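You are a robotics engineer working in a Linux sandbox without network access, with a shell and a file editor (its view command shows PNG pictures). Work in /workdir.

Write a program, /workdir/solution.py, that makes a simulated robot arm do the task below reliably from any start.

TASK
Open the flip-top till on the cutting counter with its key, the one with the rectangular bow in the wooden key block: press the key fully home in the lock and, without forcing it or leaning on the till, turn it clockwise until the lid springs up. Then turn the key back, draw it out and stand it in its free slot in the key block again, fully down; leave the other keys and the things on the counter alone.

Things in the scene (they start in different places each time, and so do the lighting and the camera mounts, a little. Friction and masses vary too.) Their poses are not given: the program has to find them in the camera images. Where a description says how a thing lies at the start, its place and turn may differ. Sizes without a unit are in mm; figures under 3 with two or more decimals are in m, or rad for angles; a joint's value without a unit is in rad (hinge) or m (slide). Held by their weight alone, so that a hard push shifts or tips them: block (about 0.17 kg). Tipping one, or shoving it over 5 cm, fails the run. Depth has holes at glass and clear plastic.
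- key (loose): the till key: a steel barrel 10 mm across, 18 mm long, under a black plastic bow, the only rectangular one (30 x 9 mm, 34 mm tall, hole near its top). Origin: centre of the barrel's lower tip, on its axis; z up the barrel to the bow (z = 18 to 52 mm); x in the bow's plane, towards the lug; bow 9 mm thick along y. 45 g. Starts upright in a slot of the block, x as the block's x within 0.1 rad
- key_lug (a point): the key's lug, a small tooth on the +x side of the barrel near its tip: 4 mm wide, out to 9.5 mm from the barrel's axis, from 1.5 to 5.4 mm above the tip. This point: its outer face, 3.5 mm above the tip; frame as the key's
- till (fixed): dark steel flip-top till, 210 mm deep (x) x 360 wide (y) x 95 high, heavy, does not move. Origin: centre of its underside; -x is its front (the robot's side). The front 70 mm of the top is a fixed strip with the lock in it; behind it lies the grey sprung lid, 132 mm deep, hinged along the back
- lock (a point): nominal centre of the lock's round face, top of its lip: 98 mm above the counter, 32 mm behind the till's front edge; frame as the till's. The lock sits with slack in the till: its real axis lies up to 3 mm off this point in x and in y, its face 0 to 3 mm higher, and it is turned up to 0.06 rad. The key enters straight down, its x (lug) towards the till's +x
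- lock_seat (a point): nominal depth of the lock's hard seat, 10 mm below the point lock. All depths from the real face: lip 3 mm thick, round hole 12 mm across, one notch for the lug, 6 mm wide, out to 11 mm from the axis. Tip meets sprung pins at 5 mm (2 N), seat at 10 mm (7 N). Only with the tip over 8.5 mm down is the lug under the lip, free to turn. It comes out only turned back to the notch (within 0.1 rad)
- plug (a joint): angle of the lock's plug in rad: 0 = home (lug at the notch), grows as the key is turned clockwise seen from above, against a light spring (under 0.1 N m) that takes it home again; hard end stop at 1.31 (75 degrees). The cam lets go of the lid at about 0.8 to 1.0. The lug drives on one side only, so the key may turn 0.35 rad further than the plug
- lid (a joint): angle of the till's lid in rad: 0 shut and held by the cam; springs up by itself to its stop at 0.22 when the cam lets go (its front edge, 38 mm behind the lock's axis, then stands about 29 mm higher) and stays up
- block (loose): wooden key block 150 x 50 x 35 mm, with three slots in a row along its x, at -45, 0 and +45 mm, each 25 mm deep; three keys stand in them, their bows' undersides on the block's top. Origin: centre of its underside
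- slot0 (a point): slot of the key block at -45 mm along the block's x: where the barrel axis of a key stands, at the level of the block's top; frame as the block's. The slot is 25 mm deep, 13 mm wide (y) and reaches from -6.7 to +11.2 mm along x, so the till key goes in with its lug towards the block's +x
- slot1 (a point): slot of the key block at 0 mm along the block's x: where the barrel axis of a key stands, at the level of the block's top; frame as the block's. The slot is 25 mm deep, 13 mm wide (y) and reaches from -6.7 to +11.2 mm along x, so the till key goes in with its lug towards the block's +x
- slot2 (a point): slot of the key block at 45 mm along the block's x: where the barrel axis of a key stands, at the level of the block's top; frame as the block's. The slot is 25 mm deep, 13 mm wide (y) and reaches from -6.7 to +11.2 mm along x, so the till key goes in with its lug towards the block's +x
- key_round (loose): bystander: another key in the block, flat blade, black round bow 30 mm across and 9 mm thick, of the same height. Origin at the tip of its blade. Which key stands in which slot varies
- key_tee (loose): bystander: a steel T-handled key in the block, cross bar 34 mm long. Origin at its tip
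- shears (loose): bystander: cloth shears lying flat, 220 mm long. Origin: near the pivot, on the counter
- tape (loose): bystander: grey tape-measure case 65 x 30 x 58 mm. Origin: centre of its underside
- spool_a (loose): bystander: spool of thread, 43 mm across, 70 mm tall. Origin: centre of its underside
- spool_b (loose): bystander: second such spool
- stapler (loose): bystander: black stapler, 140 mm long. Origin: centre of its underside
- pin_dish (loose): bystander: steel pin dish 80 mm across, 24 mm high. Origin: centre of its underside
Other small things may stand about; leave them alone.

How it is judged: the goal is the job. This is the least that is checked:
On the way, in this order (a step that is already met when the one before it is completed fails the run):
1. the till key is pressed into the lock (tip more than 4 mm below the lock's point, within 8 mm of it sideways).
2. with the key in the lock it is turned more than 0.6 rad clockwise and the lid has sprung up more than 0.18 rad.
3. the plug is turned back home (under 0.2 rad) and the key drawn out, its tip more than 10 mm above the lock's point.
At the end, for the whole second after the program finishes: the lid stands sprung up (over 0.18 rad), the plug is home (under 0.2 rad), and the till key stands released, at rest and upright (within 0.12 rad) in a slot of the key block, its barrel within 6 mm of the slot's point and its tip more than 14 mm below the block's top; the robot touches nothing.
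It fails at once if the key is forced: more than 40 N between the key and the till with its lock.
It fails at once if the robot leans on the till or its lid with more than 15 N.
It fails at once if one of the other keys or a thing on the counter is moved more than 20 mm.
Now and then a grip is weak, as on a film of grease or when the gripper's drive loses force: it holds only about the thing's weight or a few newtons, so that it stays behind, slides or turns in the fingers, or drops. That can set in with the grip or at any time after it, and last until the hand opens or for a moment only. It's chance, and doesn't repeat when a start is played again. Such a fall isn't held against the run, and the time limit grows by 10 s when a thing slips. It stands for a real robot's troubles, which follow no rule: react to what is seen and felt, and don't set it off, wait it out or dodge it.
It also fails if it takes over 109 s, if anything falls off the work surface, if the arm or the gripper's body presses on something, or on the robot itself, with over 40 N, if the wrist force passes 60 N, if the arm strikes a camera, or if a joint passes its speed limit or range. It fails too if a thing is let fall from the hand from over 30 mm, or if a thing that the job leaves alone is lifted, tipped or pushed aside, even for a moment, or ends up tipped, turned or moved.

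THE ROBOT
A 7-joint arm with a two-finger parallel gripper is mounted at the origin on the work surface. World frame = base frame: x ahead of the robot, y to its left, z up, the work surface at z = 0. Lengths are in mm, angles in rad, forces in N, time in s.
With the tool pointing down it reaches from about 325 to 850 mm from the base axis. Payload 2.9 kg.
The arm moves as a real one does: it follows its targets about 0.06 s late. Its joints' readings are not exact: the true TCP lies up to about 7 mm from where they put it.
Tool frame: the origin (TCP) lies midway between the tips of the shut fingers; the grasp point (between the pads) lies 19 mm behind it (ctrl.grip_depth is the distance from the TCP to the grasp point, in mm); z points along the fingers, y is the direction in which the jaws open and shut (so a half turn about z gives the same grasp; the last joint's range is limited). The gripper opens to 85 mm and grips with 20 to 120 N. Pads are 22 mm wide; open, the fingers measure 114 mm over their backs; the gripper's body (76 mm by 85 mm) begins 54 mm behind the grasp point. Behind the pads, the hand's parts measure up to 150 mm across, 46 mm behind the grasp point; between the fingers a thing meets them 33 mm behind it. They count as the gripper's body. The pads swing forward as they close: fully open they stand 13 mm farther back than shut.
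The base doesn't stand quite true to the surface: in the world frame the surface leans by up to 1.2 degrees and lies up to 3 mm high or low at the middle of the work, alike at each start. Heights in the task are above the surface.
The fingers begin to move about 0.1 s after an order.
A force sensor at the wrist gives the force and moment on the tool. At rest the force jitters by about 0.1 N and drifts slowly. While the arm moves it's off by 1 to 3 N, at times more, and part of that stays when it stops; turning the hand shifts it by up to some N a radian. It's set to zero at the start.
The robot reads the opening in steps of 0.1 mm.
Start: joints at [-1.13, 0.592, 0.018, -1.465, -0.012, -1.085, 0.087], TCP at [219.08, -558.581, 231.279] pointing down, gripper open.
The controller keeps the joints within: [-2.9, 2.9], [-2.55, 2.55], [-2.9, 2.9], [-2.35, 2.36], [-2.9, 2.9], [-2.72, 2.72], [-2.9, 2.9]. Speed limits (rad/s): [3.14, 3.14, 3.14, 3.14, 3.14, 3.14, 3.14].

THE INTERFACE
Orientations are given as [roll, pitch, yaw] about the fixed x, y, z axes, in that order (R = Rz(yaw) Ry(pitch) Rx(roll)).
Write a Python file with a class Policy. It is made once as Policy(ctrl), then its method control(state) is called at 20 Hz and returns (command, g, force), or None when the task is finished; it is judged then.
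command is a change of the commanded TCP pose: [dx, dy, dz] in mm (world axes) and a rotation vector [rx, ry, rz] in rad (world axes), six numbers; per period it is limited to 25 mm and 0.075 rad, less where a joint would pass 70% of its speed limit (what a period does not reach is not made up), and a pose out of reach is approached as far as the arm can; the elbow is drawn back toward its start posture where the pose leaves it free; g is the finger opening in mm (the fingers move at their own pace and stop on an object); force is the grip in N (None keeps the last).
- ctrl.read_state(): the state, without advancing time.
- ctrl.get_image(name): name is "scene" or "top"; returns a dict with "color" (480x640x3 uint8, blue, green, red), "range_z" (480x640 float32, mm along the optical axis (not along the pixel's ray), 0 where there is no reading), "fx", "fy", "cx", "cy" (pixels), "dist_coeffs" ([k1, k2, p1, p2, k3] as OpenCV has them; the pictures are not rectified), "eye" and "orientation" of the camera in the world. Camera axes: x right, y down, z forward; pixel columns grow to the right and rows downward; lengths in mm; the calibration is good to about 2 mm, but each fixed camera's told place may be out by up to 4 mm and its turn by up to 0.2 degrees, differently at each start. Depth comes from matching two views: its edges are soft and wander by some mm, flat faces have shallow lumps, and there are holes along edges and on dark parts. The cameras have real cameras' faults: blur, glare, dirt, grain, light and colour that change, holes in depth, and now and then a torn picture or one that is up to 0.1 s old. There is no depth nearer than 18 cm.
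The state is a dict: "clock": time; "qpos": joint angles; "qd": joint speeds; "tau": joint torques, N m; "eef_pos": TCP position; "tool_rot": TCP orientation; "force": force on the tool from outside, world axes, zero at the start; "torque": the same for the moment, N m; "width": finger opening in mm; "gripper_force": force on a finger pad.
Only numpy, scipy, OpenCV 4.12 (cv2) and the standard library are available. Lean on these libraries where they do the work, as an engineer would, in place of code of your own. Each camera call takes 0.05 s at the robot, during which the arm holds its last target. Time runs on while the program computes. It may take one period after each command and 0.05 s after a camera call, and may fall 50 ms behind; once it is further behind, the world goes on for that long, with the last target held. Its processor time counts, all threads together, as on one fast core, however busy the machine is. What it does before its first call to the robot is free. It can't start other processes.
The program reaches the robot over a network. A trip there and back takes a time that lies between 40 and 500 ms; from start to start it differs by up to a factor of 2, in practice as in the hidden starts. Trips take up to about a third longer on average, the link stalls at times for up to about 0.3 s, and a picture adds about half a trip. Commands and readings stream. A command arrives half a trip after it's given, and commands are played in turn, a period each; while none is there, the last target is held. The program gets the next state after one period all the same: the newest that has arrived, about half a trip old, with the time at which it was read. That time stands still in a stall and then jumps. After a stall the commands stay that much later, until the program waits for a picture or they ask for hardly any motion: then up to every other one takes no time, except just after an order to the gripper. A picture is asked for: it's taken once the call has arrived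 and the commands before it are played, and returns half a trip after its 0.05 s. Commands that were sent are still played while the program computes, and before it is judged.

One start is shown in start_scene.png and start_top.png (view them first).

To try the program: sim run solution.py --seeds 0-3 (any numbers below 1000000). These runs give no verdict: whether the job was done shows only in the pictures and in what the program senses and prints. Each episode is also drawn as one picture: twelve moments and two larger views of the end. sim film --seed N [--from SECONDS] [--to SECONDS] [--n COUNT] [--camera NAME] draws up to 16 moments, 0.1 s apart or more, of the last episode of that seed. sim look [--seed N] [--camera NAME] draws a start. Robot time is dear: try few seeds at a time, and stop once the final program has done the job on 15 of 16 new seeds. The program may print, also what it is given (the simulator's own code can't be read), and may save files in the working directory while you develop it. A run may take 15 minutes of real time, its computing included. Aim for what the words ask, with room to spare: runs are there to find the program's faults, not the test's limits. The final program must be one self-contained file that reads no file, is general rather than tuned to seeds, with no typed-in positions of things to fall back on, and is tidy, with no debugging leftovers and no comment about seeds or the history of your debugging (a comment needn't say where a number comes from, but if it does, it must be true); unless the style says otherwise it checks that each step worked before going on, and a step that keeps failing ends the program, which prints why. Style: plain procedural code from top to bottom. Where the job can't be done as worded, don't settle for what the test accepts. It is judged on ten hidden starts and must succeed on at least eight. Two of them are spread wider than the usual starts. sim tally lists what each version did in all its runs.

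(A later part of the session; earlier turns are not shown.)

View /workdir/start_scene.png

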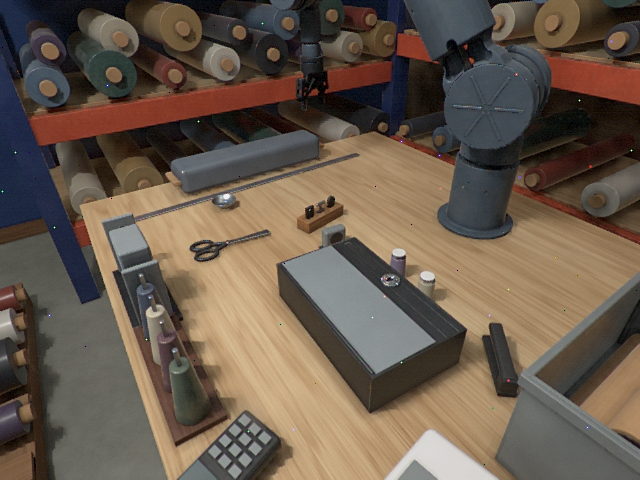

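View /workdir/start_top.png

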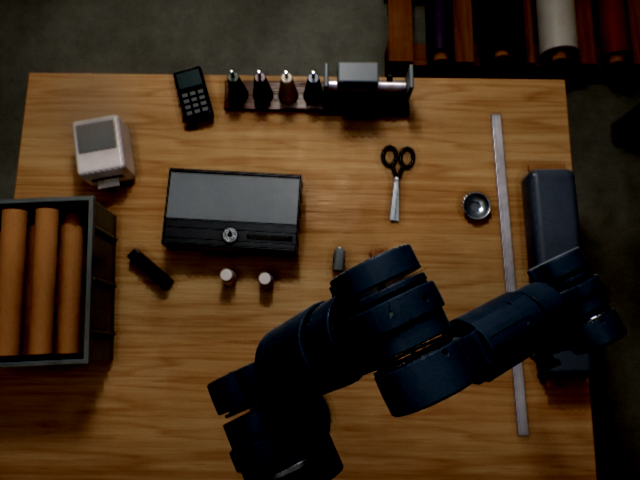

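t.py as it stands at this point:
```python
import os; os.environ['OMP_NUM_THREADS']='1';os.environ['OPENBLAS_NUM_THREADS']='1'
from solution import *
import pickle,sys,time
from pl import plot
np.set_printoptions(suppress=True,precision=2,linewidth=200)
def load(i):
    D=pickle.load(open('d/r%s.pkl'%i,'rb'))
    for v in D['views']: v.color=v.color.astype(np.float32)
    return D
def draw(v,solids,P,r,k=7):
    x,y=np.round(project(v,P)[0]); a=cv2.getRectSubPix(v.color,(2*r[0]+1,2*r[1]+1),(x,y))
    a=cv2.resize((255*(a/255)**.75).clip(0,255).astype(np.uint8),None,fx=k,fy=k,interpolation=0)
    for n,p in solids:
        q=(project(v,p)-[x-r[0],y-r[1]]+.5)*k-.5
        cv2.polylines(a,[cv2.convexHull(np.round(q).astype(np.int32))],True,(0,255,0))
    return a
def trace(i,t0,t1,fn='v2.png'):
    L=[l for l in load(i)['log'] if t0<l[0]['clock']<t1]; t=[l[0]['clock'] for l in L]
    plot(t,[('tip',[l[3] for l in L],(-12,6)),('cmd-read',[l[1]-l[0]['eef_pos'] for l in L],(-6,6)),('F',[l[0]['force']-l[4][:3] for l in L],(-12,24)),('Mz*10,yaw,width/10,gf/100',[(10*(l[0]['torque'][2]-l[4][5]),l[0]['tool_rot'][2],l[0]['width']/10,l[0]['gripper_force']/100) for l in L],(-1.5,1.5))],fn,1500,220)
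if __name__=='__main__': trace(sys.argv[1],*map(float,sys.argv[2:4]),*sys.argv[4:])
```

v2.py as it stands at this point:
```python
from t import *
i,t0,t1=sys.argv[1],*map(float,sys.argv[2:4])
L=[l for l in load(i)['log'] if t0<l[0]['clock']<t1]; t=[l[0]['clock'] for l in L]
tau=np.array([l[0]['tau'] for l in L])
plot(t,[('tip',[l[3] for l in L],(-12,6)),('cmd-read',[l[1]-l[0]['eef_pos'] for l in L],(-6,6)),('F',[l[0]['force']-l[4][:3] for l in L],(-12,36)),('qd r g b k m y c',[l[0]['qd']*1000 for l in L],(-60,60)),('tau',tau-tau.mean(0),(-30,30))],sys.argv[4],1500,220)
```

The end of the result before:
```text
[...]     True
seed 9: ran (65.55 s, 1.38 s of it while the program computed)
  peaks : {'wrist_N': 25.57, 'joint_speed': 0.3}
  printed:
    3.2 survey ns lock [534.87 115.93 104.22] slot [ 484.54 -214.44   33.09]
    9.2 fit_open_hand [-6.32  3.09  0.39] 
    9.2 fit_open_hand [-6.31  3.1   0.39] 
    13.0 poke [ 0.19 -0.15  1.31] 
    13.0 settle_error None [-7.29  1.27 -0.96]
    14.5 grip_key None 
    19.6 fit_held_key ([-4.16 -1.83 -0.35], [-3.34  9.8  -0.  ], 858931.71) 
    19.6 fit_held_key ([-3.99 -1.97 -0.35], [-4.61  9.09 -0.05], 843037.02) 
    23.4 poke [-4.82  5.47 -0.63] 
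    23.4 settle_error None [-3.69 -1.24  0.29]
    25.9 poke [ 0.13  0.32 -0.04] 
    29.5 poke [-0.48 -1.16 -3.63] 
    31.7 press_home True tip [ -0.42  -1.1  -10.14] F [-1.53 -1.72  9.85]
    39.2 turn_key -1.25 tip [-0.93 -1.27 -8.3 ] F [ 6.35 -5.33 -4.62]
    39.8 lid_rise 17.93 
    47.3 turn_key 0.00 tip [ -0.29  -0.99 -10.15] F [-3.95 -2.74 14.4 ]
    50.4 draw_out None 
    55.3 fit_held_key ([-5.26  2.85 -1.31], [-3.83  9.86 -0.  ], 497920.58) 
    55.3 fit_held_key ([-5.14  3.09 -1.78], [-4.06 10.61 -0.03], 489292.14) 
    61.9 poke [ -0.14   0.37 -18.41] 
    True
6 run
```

```bash
cd /workdir; cat > blk.py <<'E'
from t import *
def blockmove(D):
    sc=D['scene']; yaw=np.arctan2(sc.slot.axes[1,0],sc.slot.axes[0,0])
    _,pose,order=min((fit_block(sc.backdrop,sc.plane,sc.up,(sc.slot.point-s*sc.slot.axes[:,0])[:2],yaw) for s in SLOTS),key=lambda f:f[0])
    o=on_plane(sc.plane,pose); ax=upright(sc.up,pose[2]); sol=visible_faces(sc.backdrop,BLOCK_SIZE,o,ax)+key_heads([k if k!='till' else 0 for k in order])
    px=pixels_around(sc.backdrop,np.vstack([p for _,p in placed(sol,o,ax)]),3); px=px[depth_inside(sc.backdrop,sc.slot.point+box((-18,18),(-12,12),(0,90))@ax.T,px)<0]
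    P=[fit_solids(v,px,lambda p:placed(sol,on_plane(sc.plane,p),upright(sc.up,p[2])),pose,[2,2,.03],(.6,.3))[0] for v in (sc.backdrop,D['views'][-1])]
    d=P[1]-P[0]; return order.index('till'),round(yaw,2),(np.r_[d[:2],0]@ax)[:2],round(d[2],3)
for i in sys.argv[1:]: print(i,*blockmove(load(i)))
E
python3 blk.py 0 1 2 3 4 5 6 7 8 9; python3 t.py 1 11 19 v2.png;  python3 t.py 7 11 50 v3.png;python3 v2.py 6 34 58 v4.png; python3 -c "
import cv2,numpy as np
cv2.imwrite('v3.png',np.vstack([cv2.imread('v2.png'),cv2.imread('v3.png')]))"
cat > op.py <<'E'
from t import *
A=[]
for i in sys.argv[1:]:
    D=load(i); sc=D['scene']; k=[c[2] for c in D['calls'] if c[0]=='fit_open_hand'][0]; v=D['views'][k-1]
    A.append(draw(v,hand_solids(v,v.tcp+fit_open_hand(v,sc.backdrop)+[0,0,1.1])+placed(KEY_HEADS['till'],sc.slot.point-18*sc.up,sc.slot.axes),v.tcp-[0,0,15],(16,24),10))
A=(A+[A[0]*0]*15)[:10]; cv2.imwrite('v.png',np.vstack([np.hstack(A[:5]),np.hstack(A[5:])]))
E
python3 op.py 0 1 2 3 4 5 6 7 8 9
```

View /workdir/v.png

View /workdir/v3.png

View /workdir/v4.png

```text
0 2 -0.16 [-0.14  1.6 ] 0.019
1 0 -0.03 [-4.09  3.07] -0.073
2 1 -0.29 [-0.19  7.3 ] 0.004
3 0 -0.19 [0.67 3.46] -0.049
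4 1 -0.2 [3.14 7.49] 0.002
5 0 -0.26 [1.46 3.94] -0.082
6 0 -0.11 [-0.29  0.99] -0.029
7 0 0.21 [1.66 1.77] -0.041
8 0 -0.06 [0.39 4.03] -0.081
9 2 0.27 [1.25 3.01] 0.066
```

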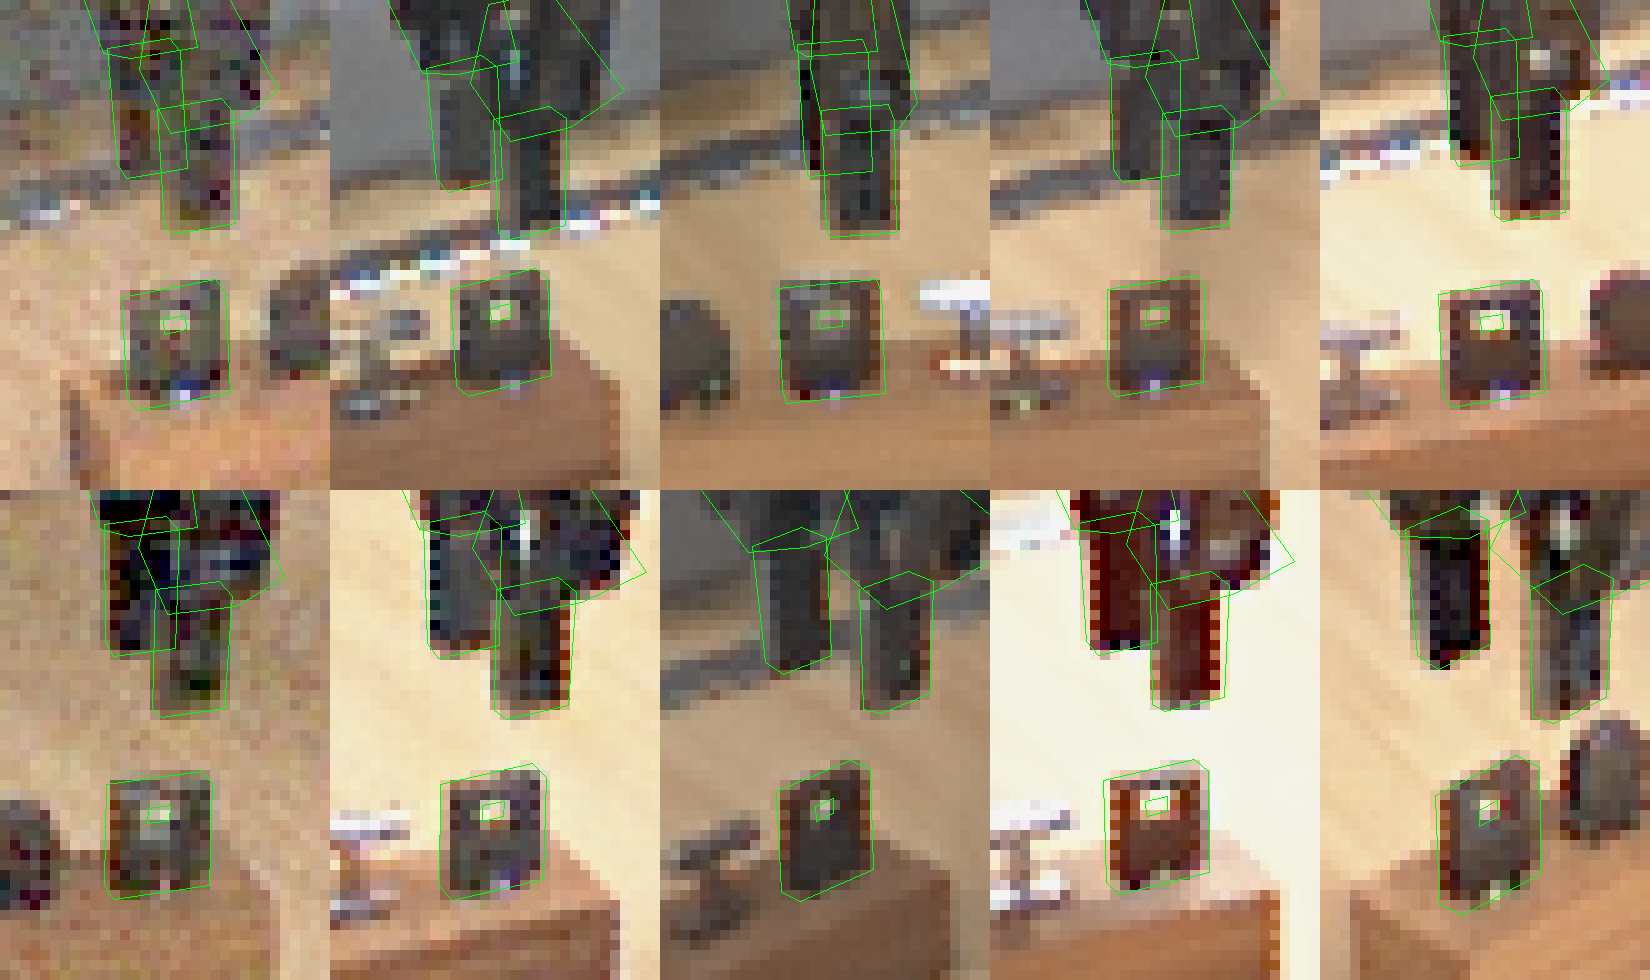

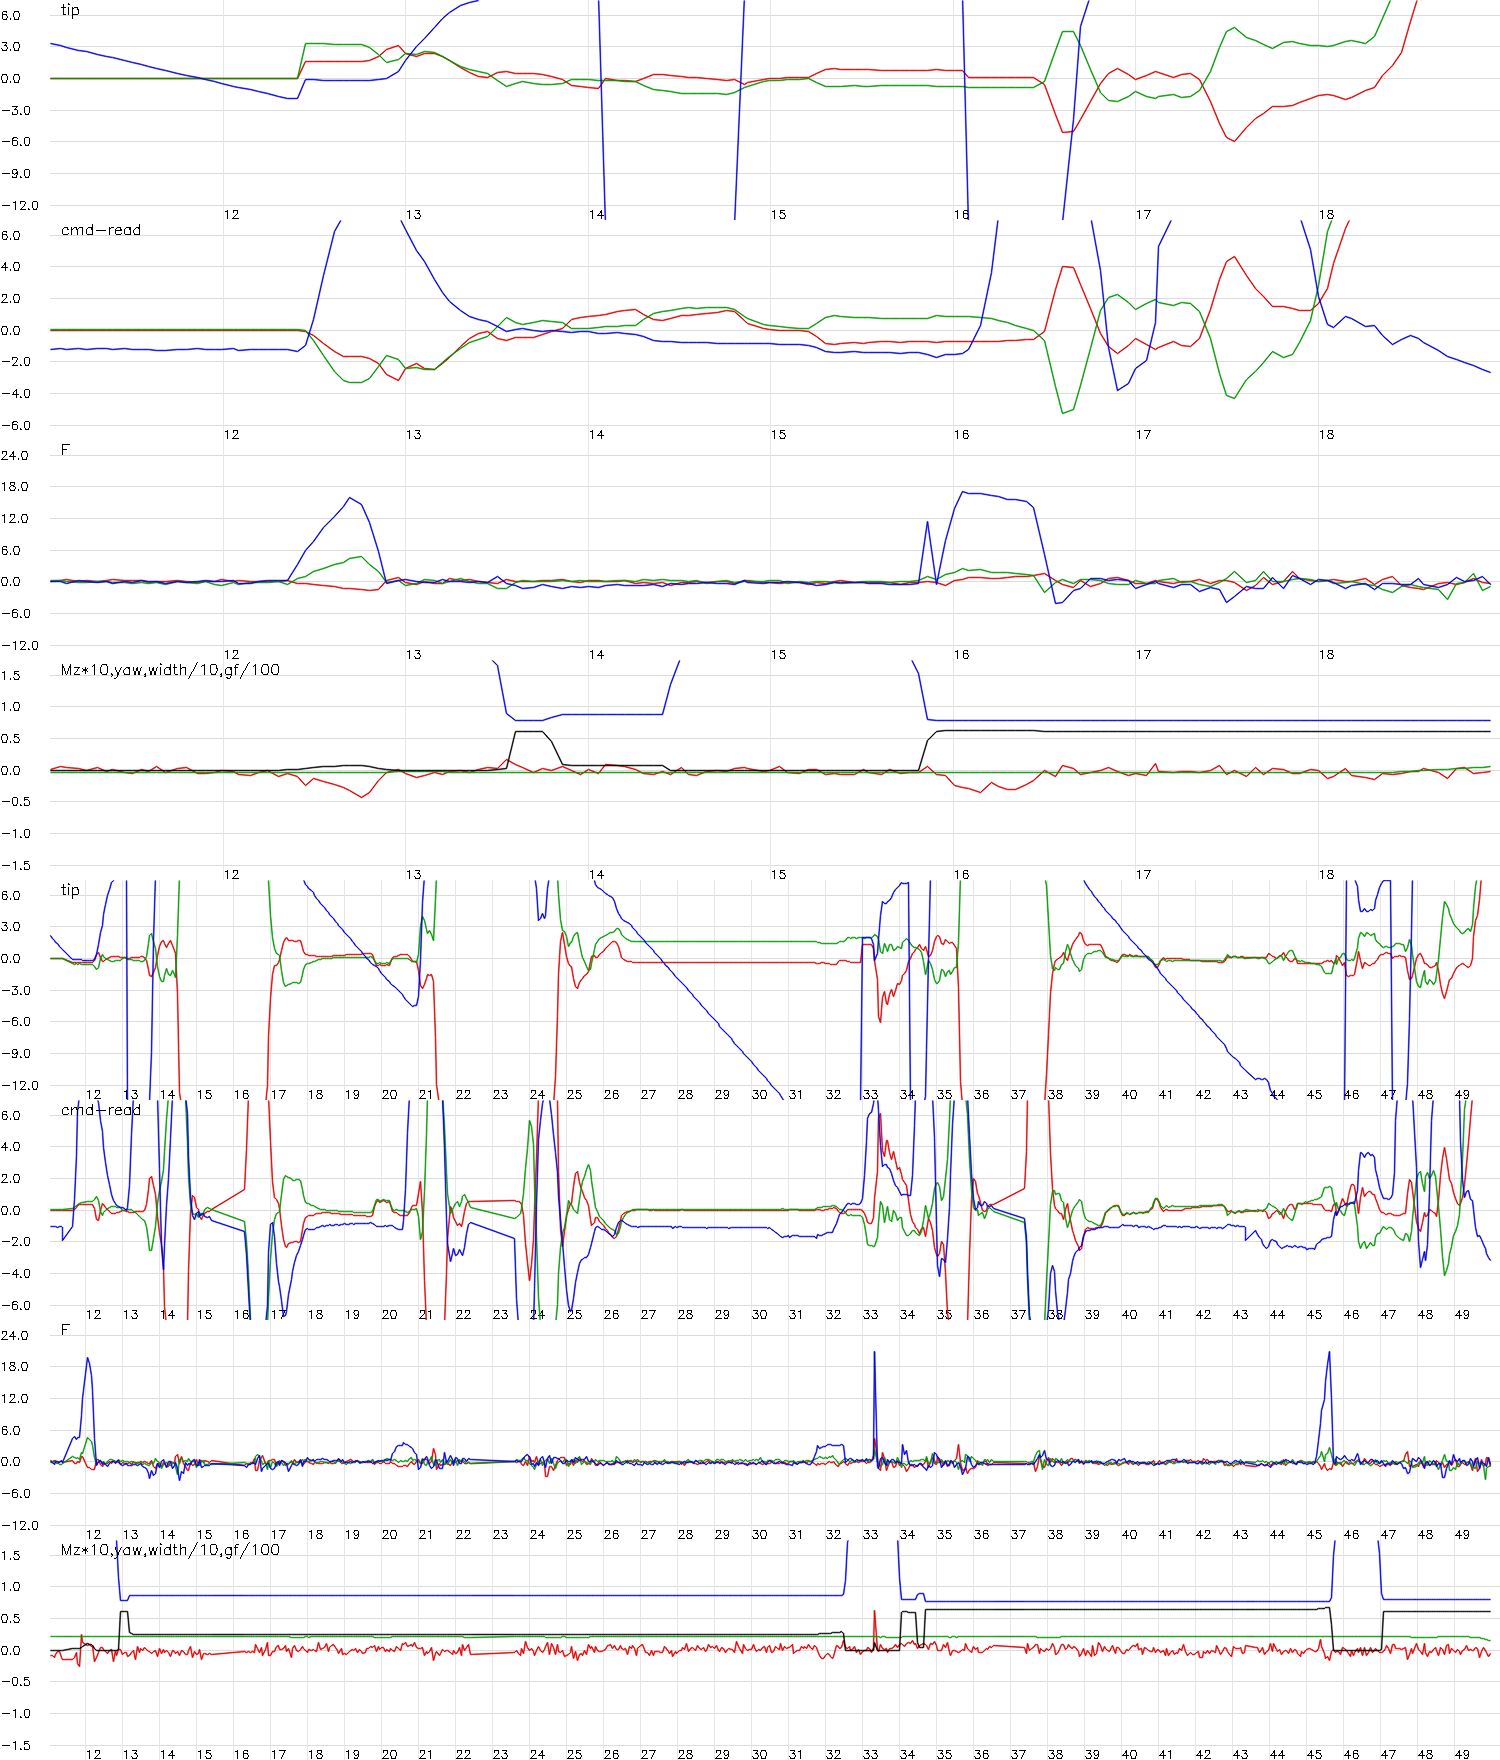

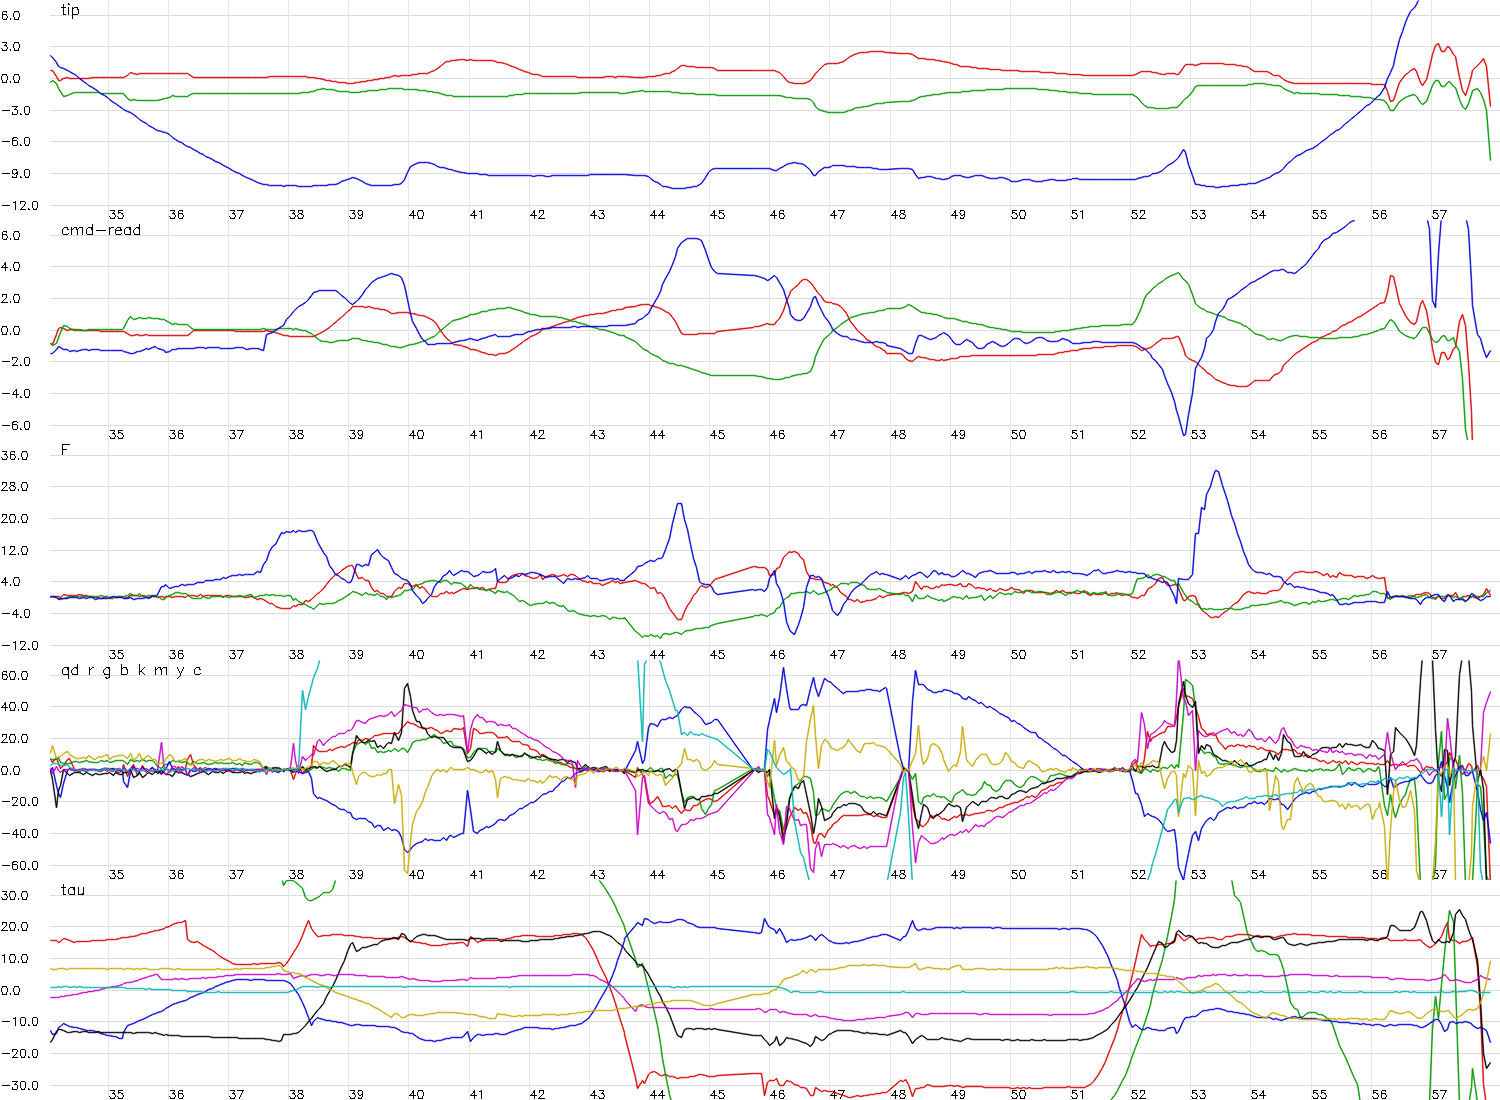

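```bash
cd /workdir; mkdir -p d/b; cp d/r?.pkl d/b; cat > cal2.py <<'E'
from t import *
items=[]
for i in range(10):
    D=load(i); sc=D['scene']; yaw=np.arctan2(sc.slot.axes[1,0],sc.slot.axes[0,0])
    _,pose,order=min((fit_block(sc.backdrop,sc.plane,sc.up,(sc.slot.point-s*sc.slot.axes[:,0])[:2],yaw) for s in SLOTS),key=lambda f:f[0])
    o=on_plane(sc.plane,pose); ax=upright(sc.up,pose[2]); body=visible_faces(sc.backdrop,BLOCK_SIZE,o,ax); v=sc.backdrop
    px=pixels_around(v,np.vstack([p for _,p in placed(body+key_heads(order),o,ax)]),3); out=[]
    for bl,sh in((.25,0),(0,1),(.25,1)):
        sol=[('shade',box((-81,81),(-25,33),(0,)))]*sh+body+key_heads(order)
        p,e=fit_solids(v,px,lambda p:placed(sol,on_plane(sc.plane,p),upright(sc.up,p[2])),pose,[2,2,.03],(.25,),None,bl)
        out+=[(np.r_[(p-pose)[:2],0]@ax)[:2],round(e,1)]
    head=placed(KEY_HEADS['till'],sc.slot.point-18*sc.up,ax)
    out+=[(best_shift(v,pixels_around(v,head[0][1],3),placed(body,o,ax)[2:]*0+head,ax.T[:2],0,None,.3)@ax)[:2]]
    t=D['views'][0]; tb=visible_faces(t,BLOCK_SIZE,o,ax)+key_heads(order)
    p,e=fit_solids(t,pixels_around(t,o+body[0][1]@ax.T,7),lambda p:placed(tb,on_plane(sc.plane,p),upright(sc.up,p[2])),pose,[2,2,.03],(1.5,.4))
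    lt=fit_lock(t,sc.lock.point,sc.lock.axes)
    print(i,*out,'top',(np.r_[(p-pose)[:2],0]@ax)[:2],'%.3f'%(p-pose)[2],'lock',((lt-sc.lock.point)@ax)[:2])
    L=[l[0] for l in D['log']]; c=[c[1] for c in D['calls'] if c[0] in('press_home','turn_key')]
    L=[l for l in L if c[0]<l['clock']<c[1]]; T=np.array([l['clock'] for l in L]);q=np.array([l['qpos'] for l in L]);q-=q[0];y=np.array([l['tool_rot'][2] for l in L]);y-=y[0]
    print('      a,lambda',np.linalg.lstsq(np.c_[y,-np.cumsum(q[:,2]*np.gradient(T))],q[:,2],rcond=None)[0],q[abs(q[:,2]).argmax()])
t=np.arange(0,9,.05)
for v in(np.where(t<6.5,np.sin(t/6.5*np.pi),0),np.interp(t,[0,1,2,2.8,3.6,7.6,8],[0,.12,.34,.34,.16,.04,0])):
    v=v*1.25/v.sum()/.05; u=0; U=[]
    for w in v: u+=(w-.35*u)*.05; U.append(u)
    print(np.array(U[::10]))
E
python3 cal2.py
```

```text
0 [-0.05 -0.06] 20.7 [-0.03 -0.15] 21.0 [-0.09 -0.22] 20.6 [-0.82 -2.14] top [-4.7  -7.53] 0.036 lock [-2.22  0.07]
      a,lambda [0.23 0.31] [ 0.09  0.05 -0.14  0.06  0.13 -0.03  1.06]
1 [-0.73 -0.88] 16.6 [-0.09 -0.13] 16.6 [-0.81 -1.05] 16.3 [-1.32 -1.5 ] top [-10.44  -3.42] -0.023 lock [-11.08  -2.45]
      a,lambda [0.24 0.34] [ 0.08  0.05 -0.14  0.06  0.13 -0.03  1.08]
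2 [-0.24 -0.59] 15.4 [-0.03 -0.39] 15.2 [-0.29 -0.88] 15.2 [ 0.02 -1.58] top [ 1.58 -8.35] -0.029 lock [ 2.01 -4.23]
      a,lambda [0.21 0.28] [ 0.08  0.05 -0.13  0.06  0.12 -0.02  1.1 ]
3 [-0.02 -0.38] 13.6 [ 0.02 -0.18] 14.1 [-0.09 -0.56] 13.5 [0.52 0.7 ] top [ -5.35 -15.14] 0.003 lock [-3.53 -8.32]
      a,lambda [0.23 0.29] [ 0.1   0.06 -0.14  0.06  0.13 -0.03  1.1 ]
4 [-0.29  0.36] 17.5 [-0.01 -0.12] 19.3 [-0.31  0.21] 17.8 [-1.05 -1.22] top [2.36 5.12] 0.006 lock [1.47 2.42]
      a,lambda [0.21 0.28] [ 0.08  0.05 -0.13  0.06  0.12 -0.02  0.99]
5 [-0.12 -0.08] 18.3 [-0.05 -0.21] 18.3 [-0.16 -0.33] 18.2 [-1.11 -1.27] top [-4.53 -4.99] -0.013 lock [-4.09 -2.84]
      a,lambda [0.23 0.32] [ 0.08  0.04 -0.13  0.05  0.12 -0.02  1.02]
6 [-0.14  0.12] 18.2 [ 0.06 -0.11] 21.3 [-0.17  0.05] 18.5 [-0.35  0.18] top [-2.7  -2.03] -0.023 lock [-3.58 -1.93]
      a,lambda [0.22 0.3 ] [ 0.08  0.05 -0.13  0.06  0.12 -0.03  1.09]
7 [-0.1  -0.17] 9.4 [-0.01 -0.05] 10.2 [-0.09 -0.13] 9.4 [ 0.13 -0.3 ] top [-5.57 -6.87] -0.007 lock [-1.56 -4.27]
      a,lambda [0.22 0.32] [ 0.08  0.05 -0.13  0.06  0.12 -0.03  1.09]
8 [0.21 0.33] 28.0 [-0.12 -0.2 ] 30.3 [0.17 0.25] 27.9 [0.84 1.8 ] top [-3.49  4.36] 0.016 lock [-7.14 -3.72]
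      a,lambda [0.23 0.29] [ 0.09  0.04 -0.14  0.05  0.13 -0.02  1.11]
9 [-0.61 -0.47] 19.4 [-0.12 -0.17] 20.4 [-0.63 -0.52] 19.4 [-1.06 -1.35] top [-1.98 -8.93] -0.010 lock [ 0.97 -3.08]
      a,lambda [0.22 0.29] [ 0.08  0.04 -0.14  0.05  0.13 -0.02  1.1 ]
[0.   0.02 0.07 0.14 0.22 0.31 0.4  0.47 0.53 0.57 0.58 0.56 0.52 0.45 0.38 0.32 0.26 0.22]
[0.   0.02 0.06 0.14 0.26 0.39 0.49 0.52 0.51 0.5  0.48 0.46 0.43 0.4  0.37 0.33 0.29 0.24]
```

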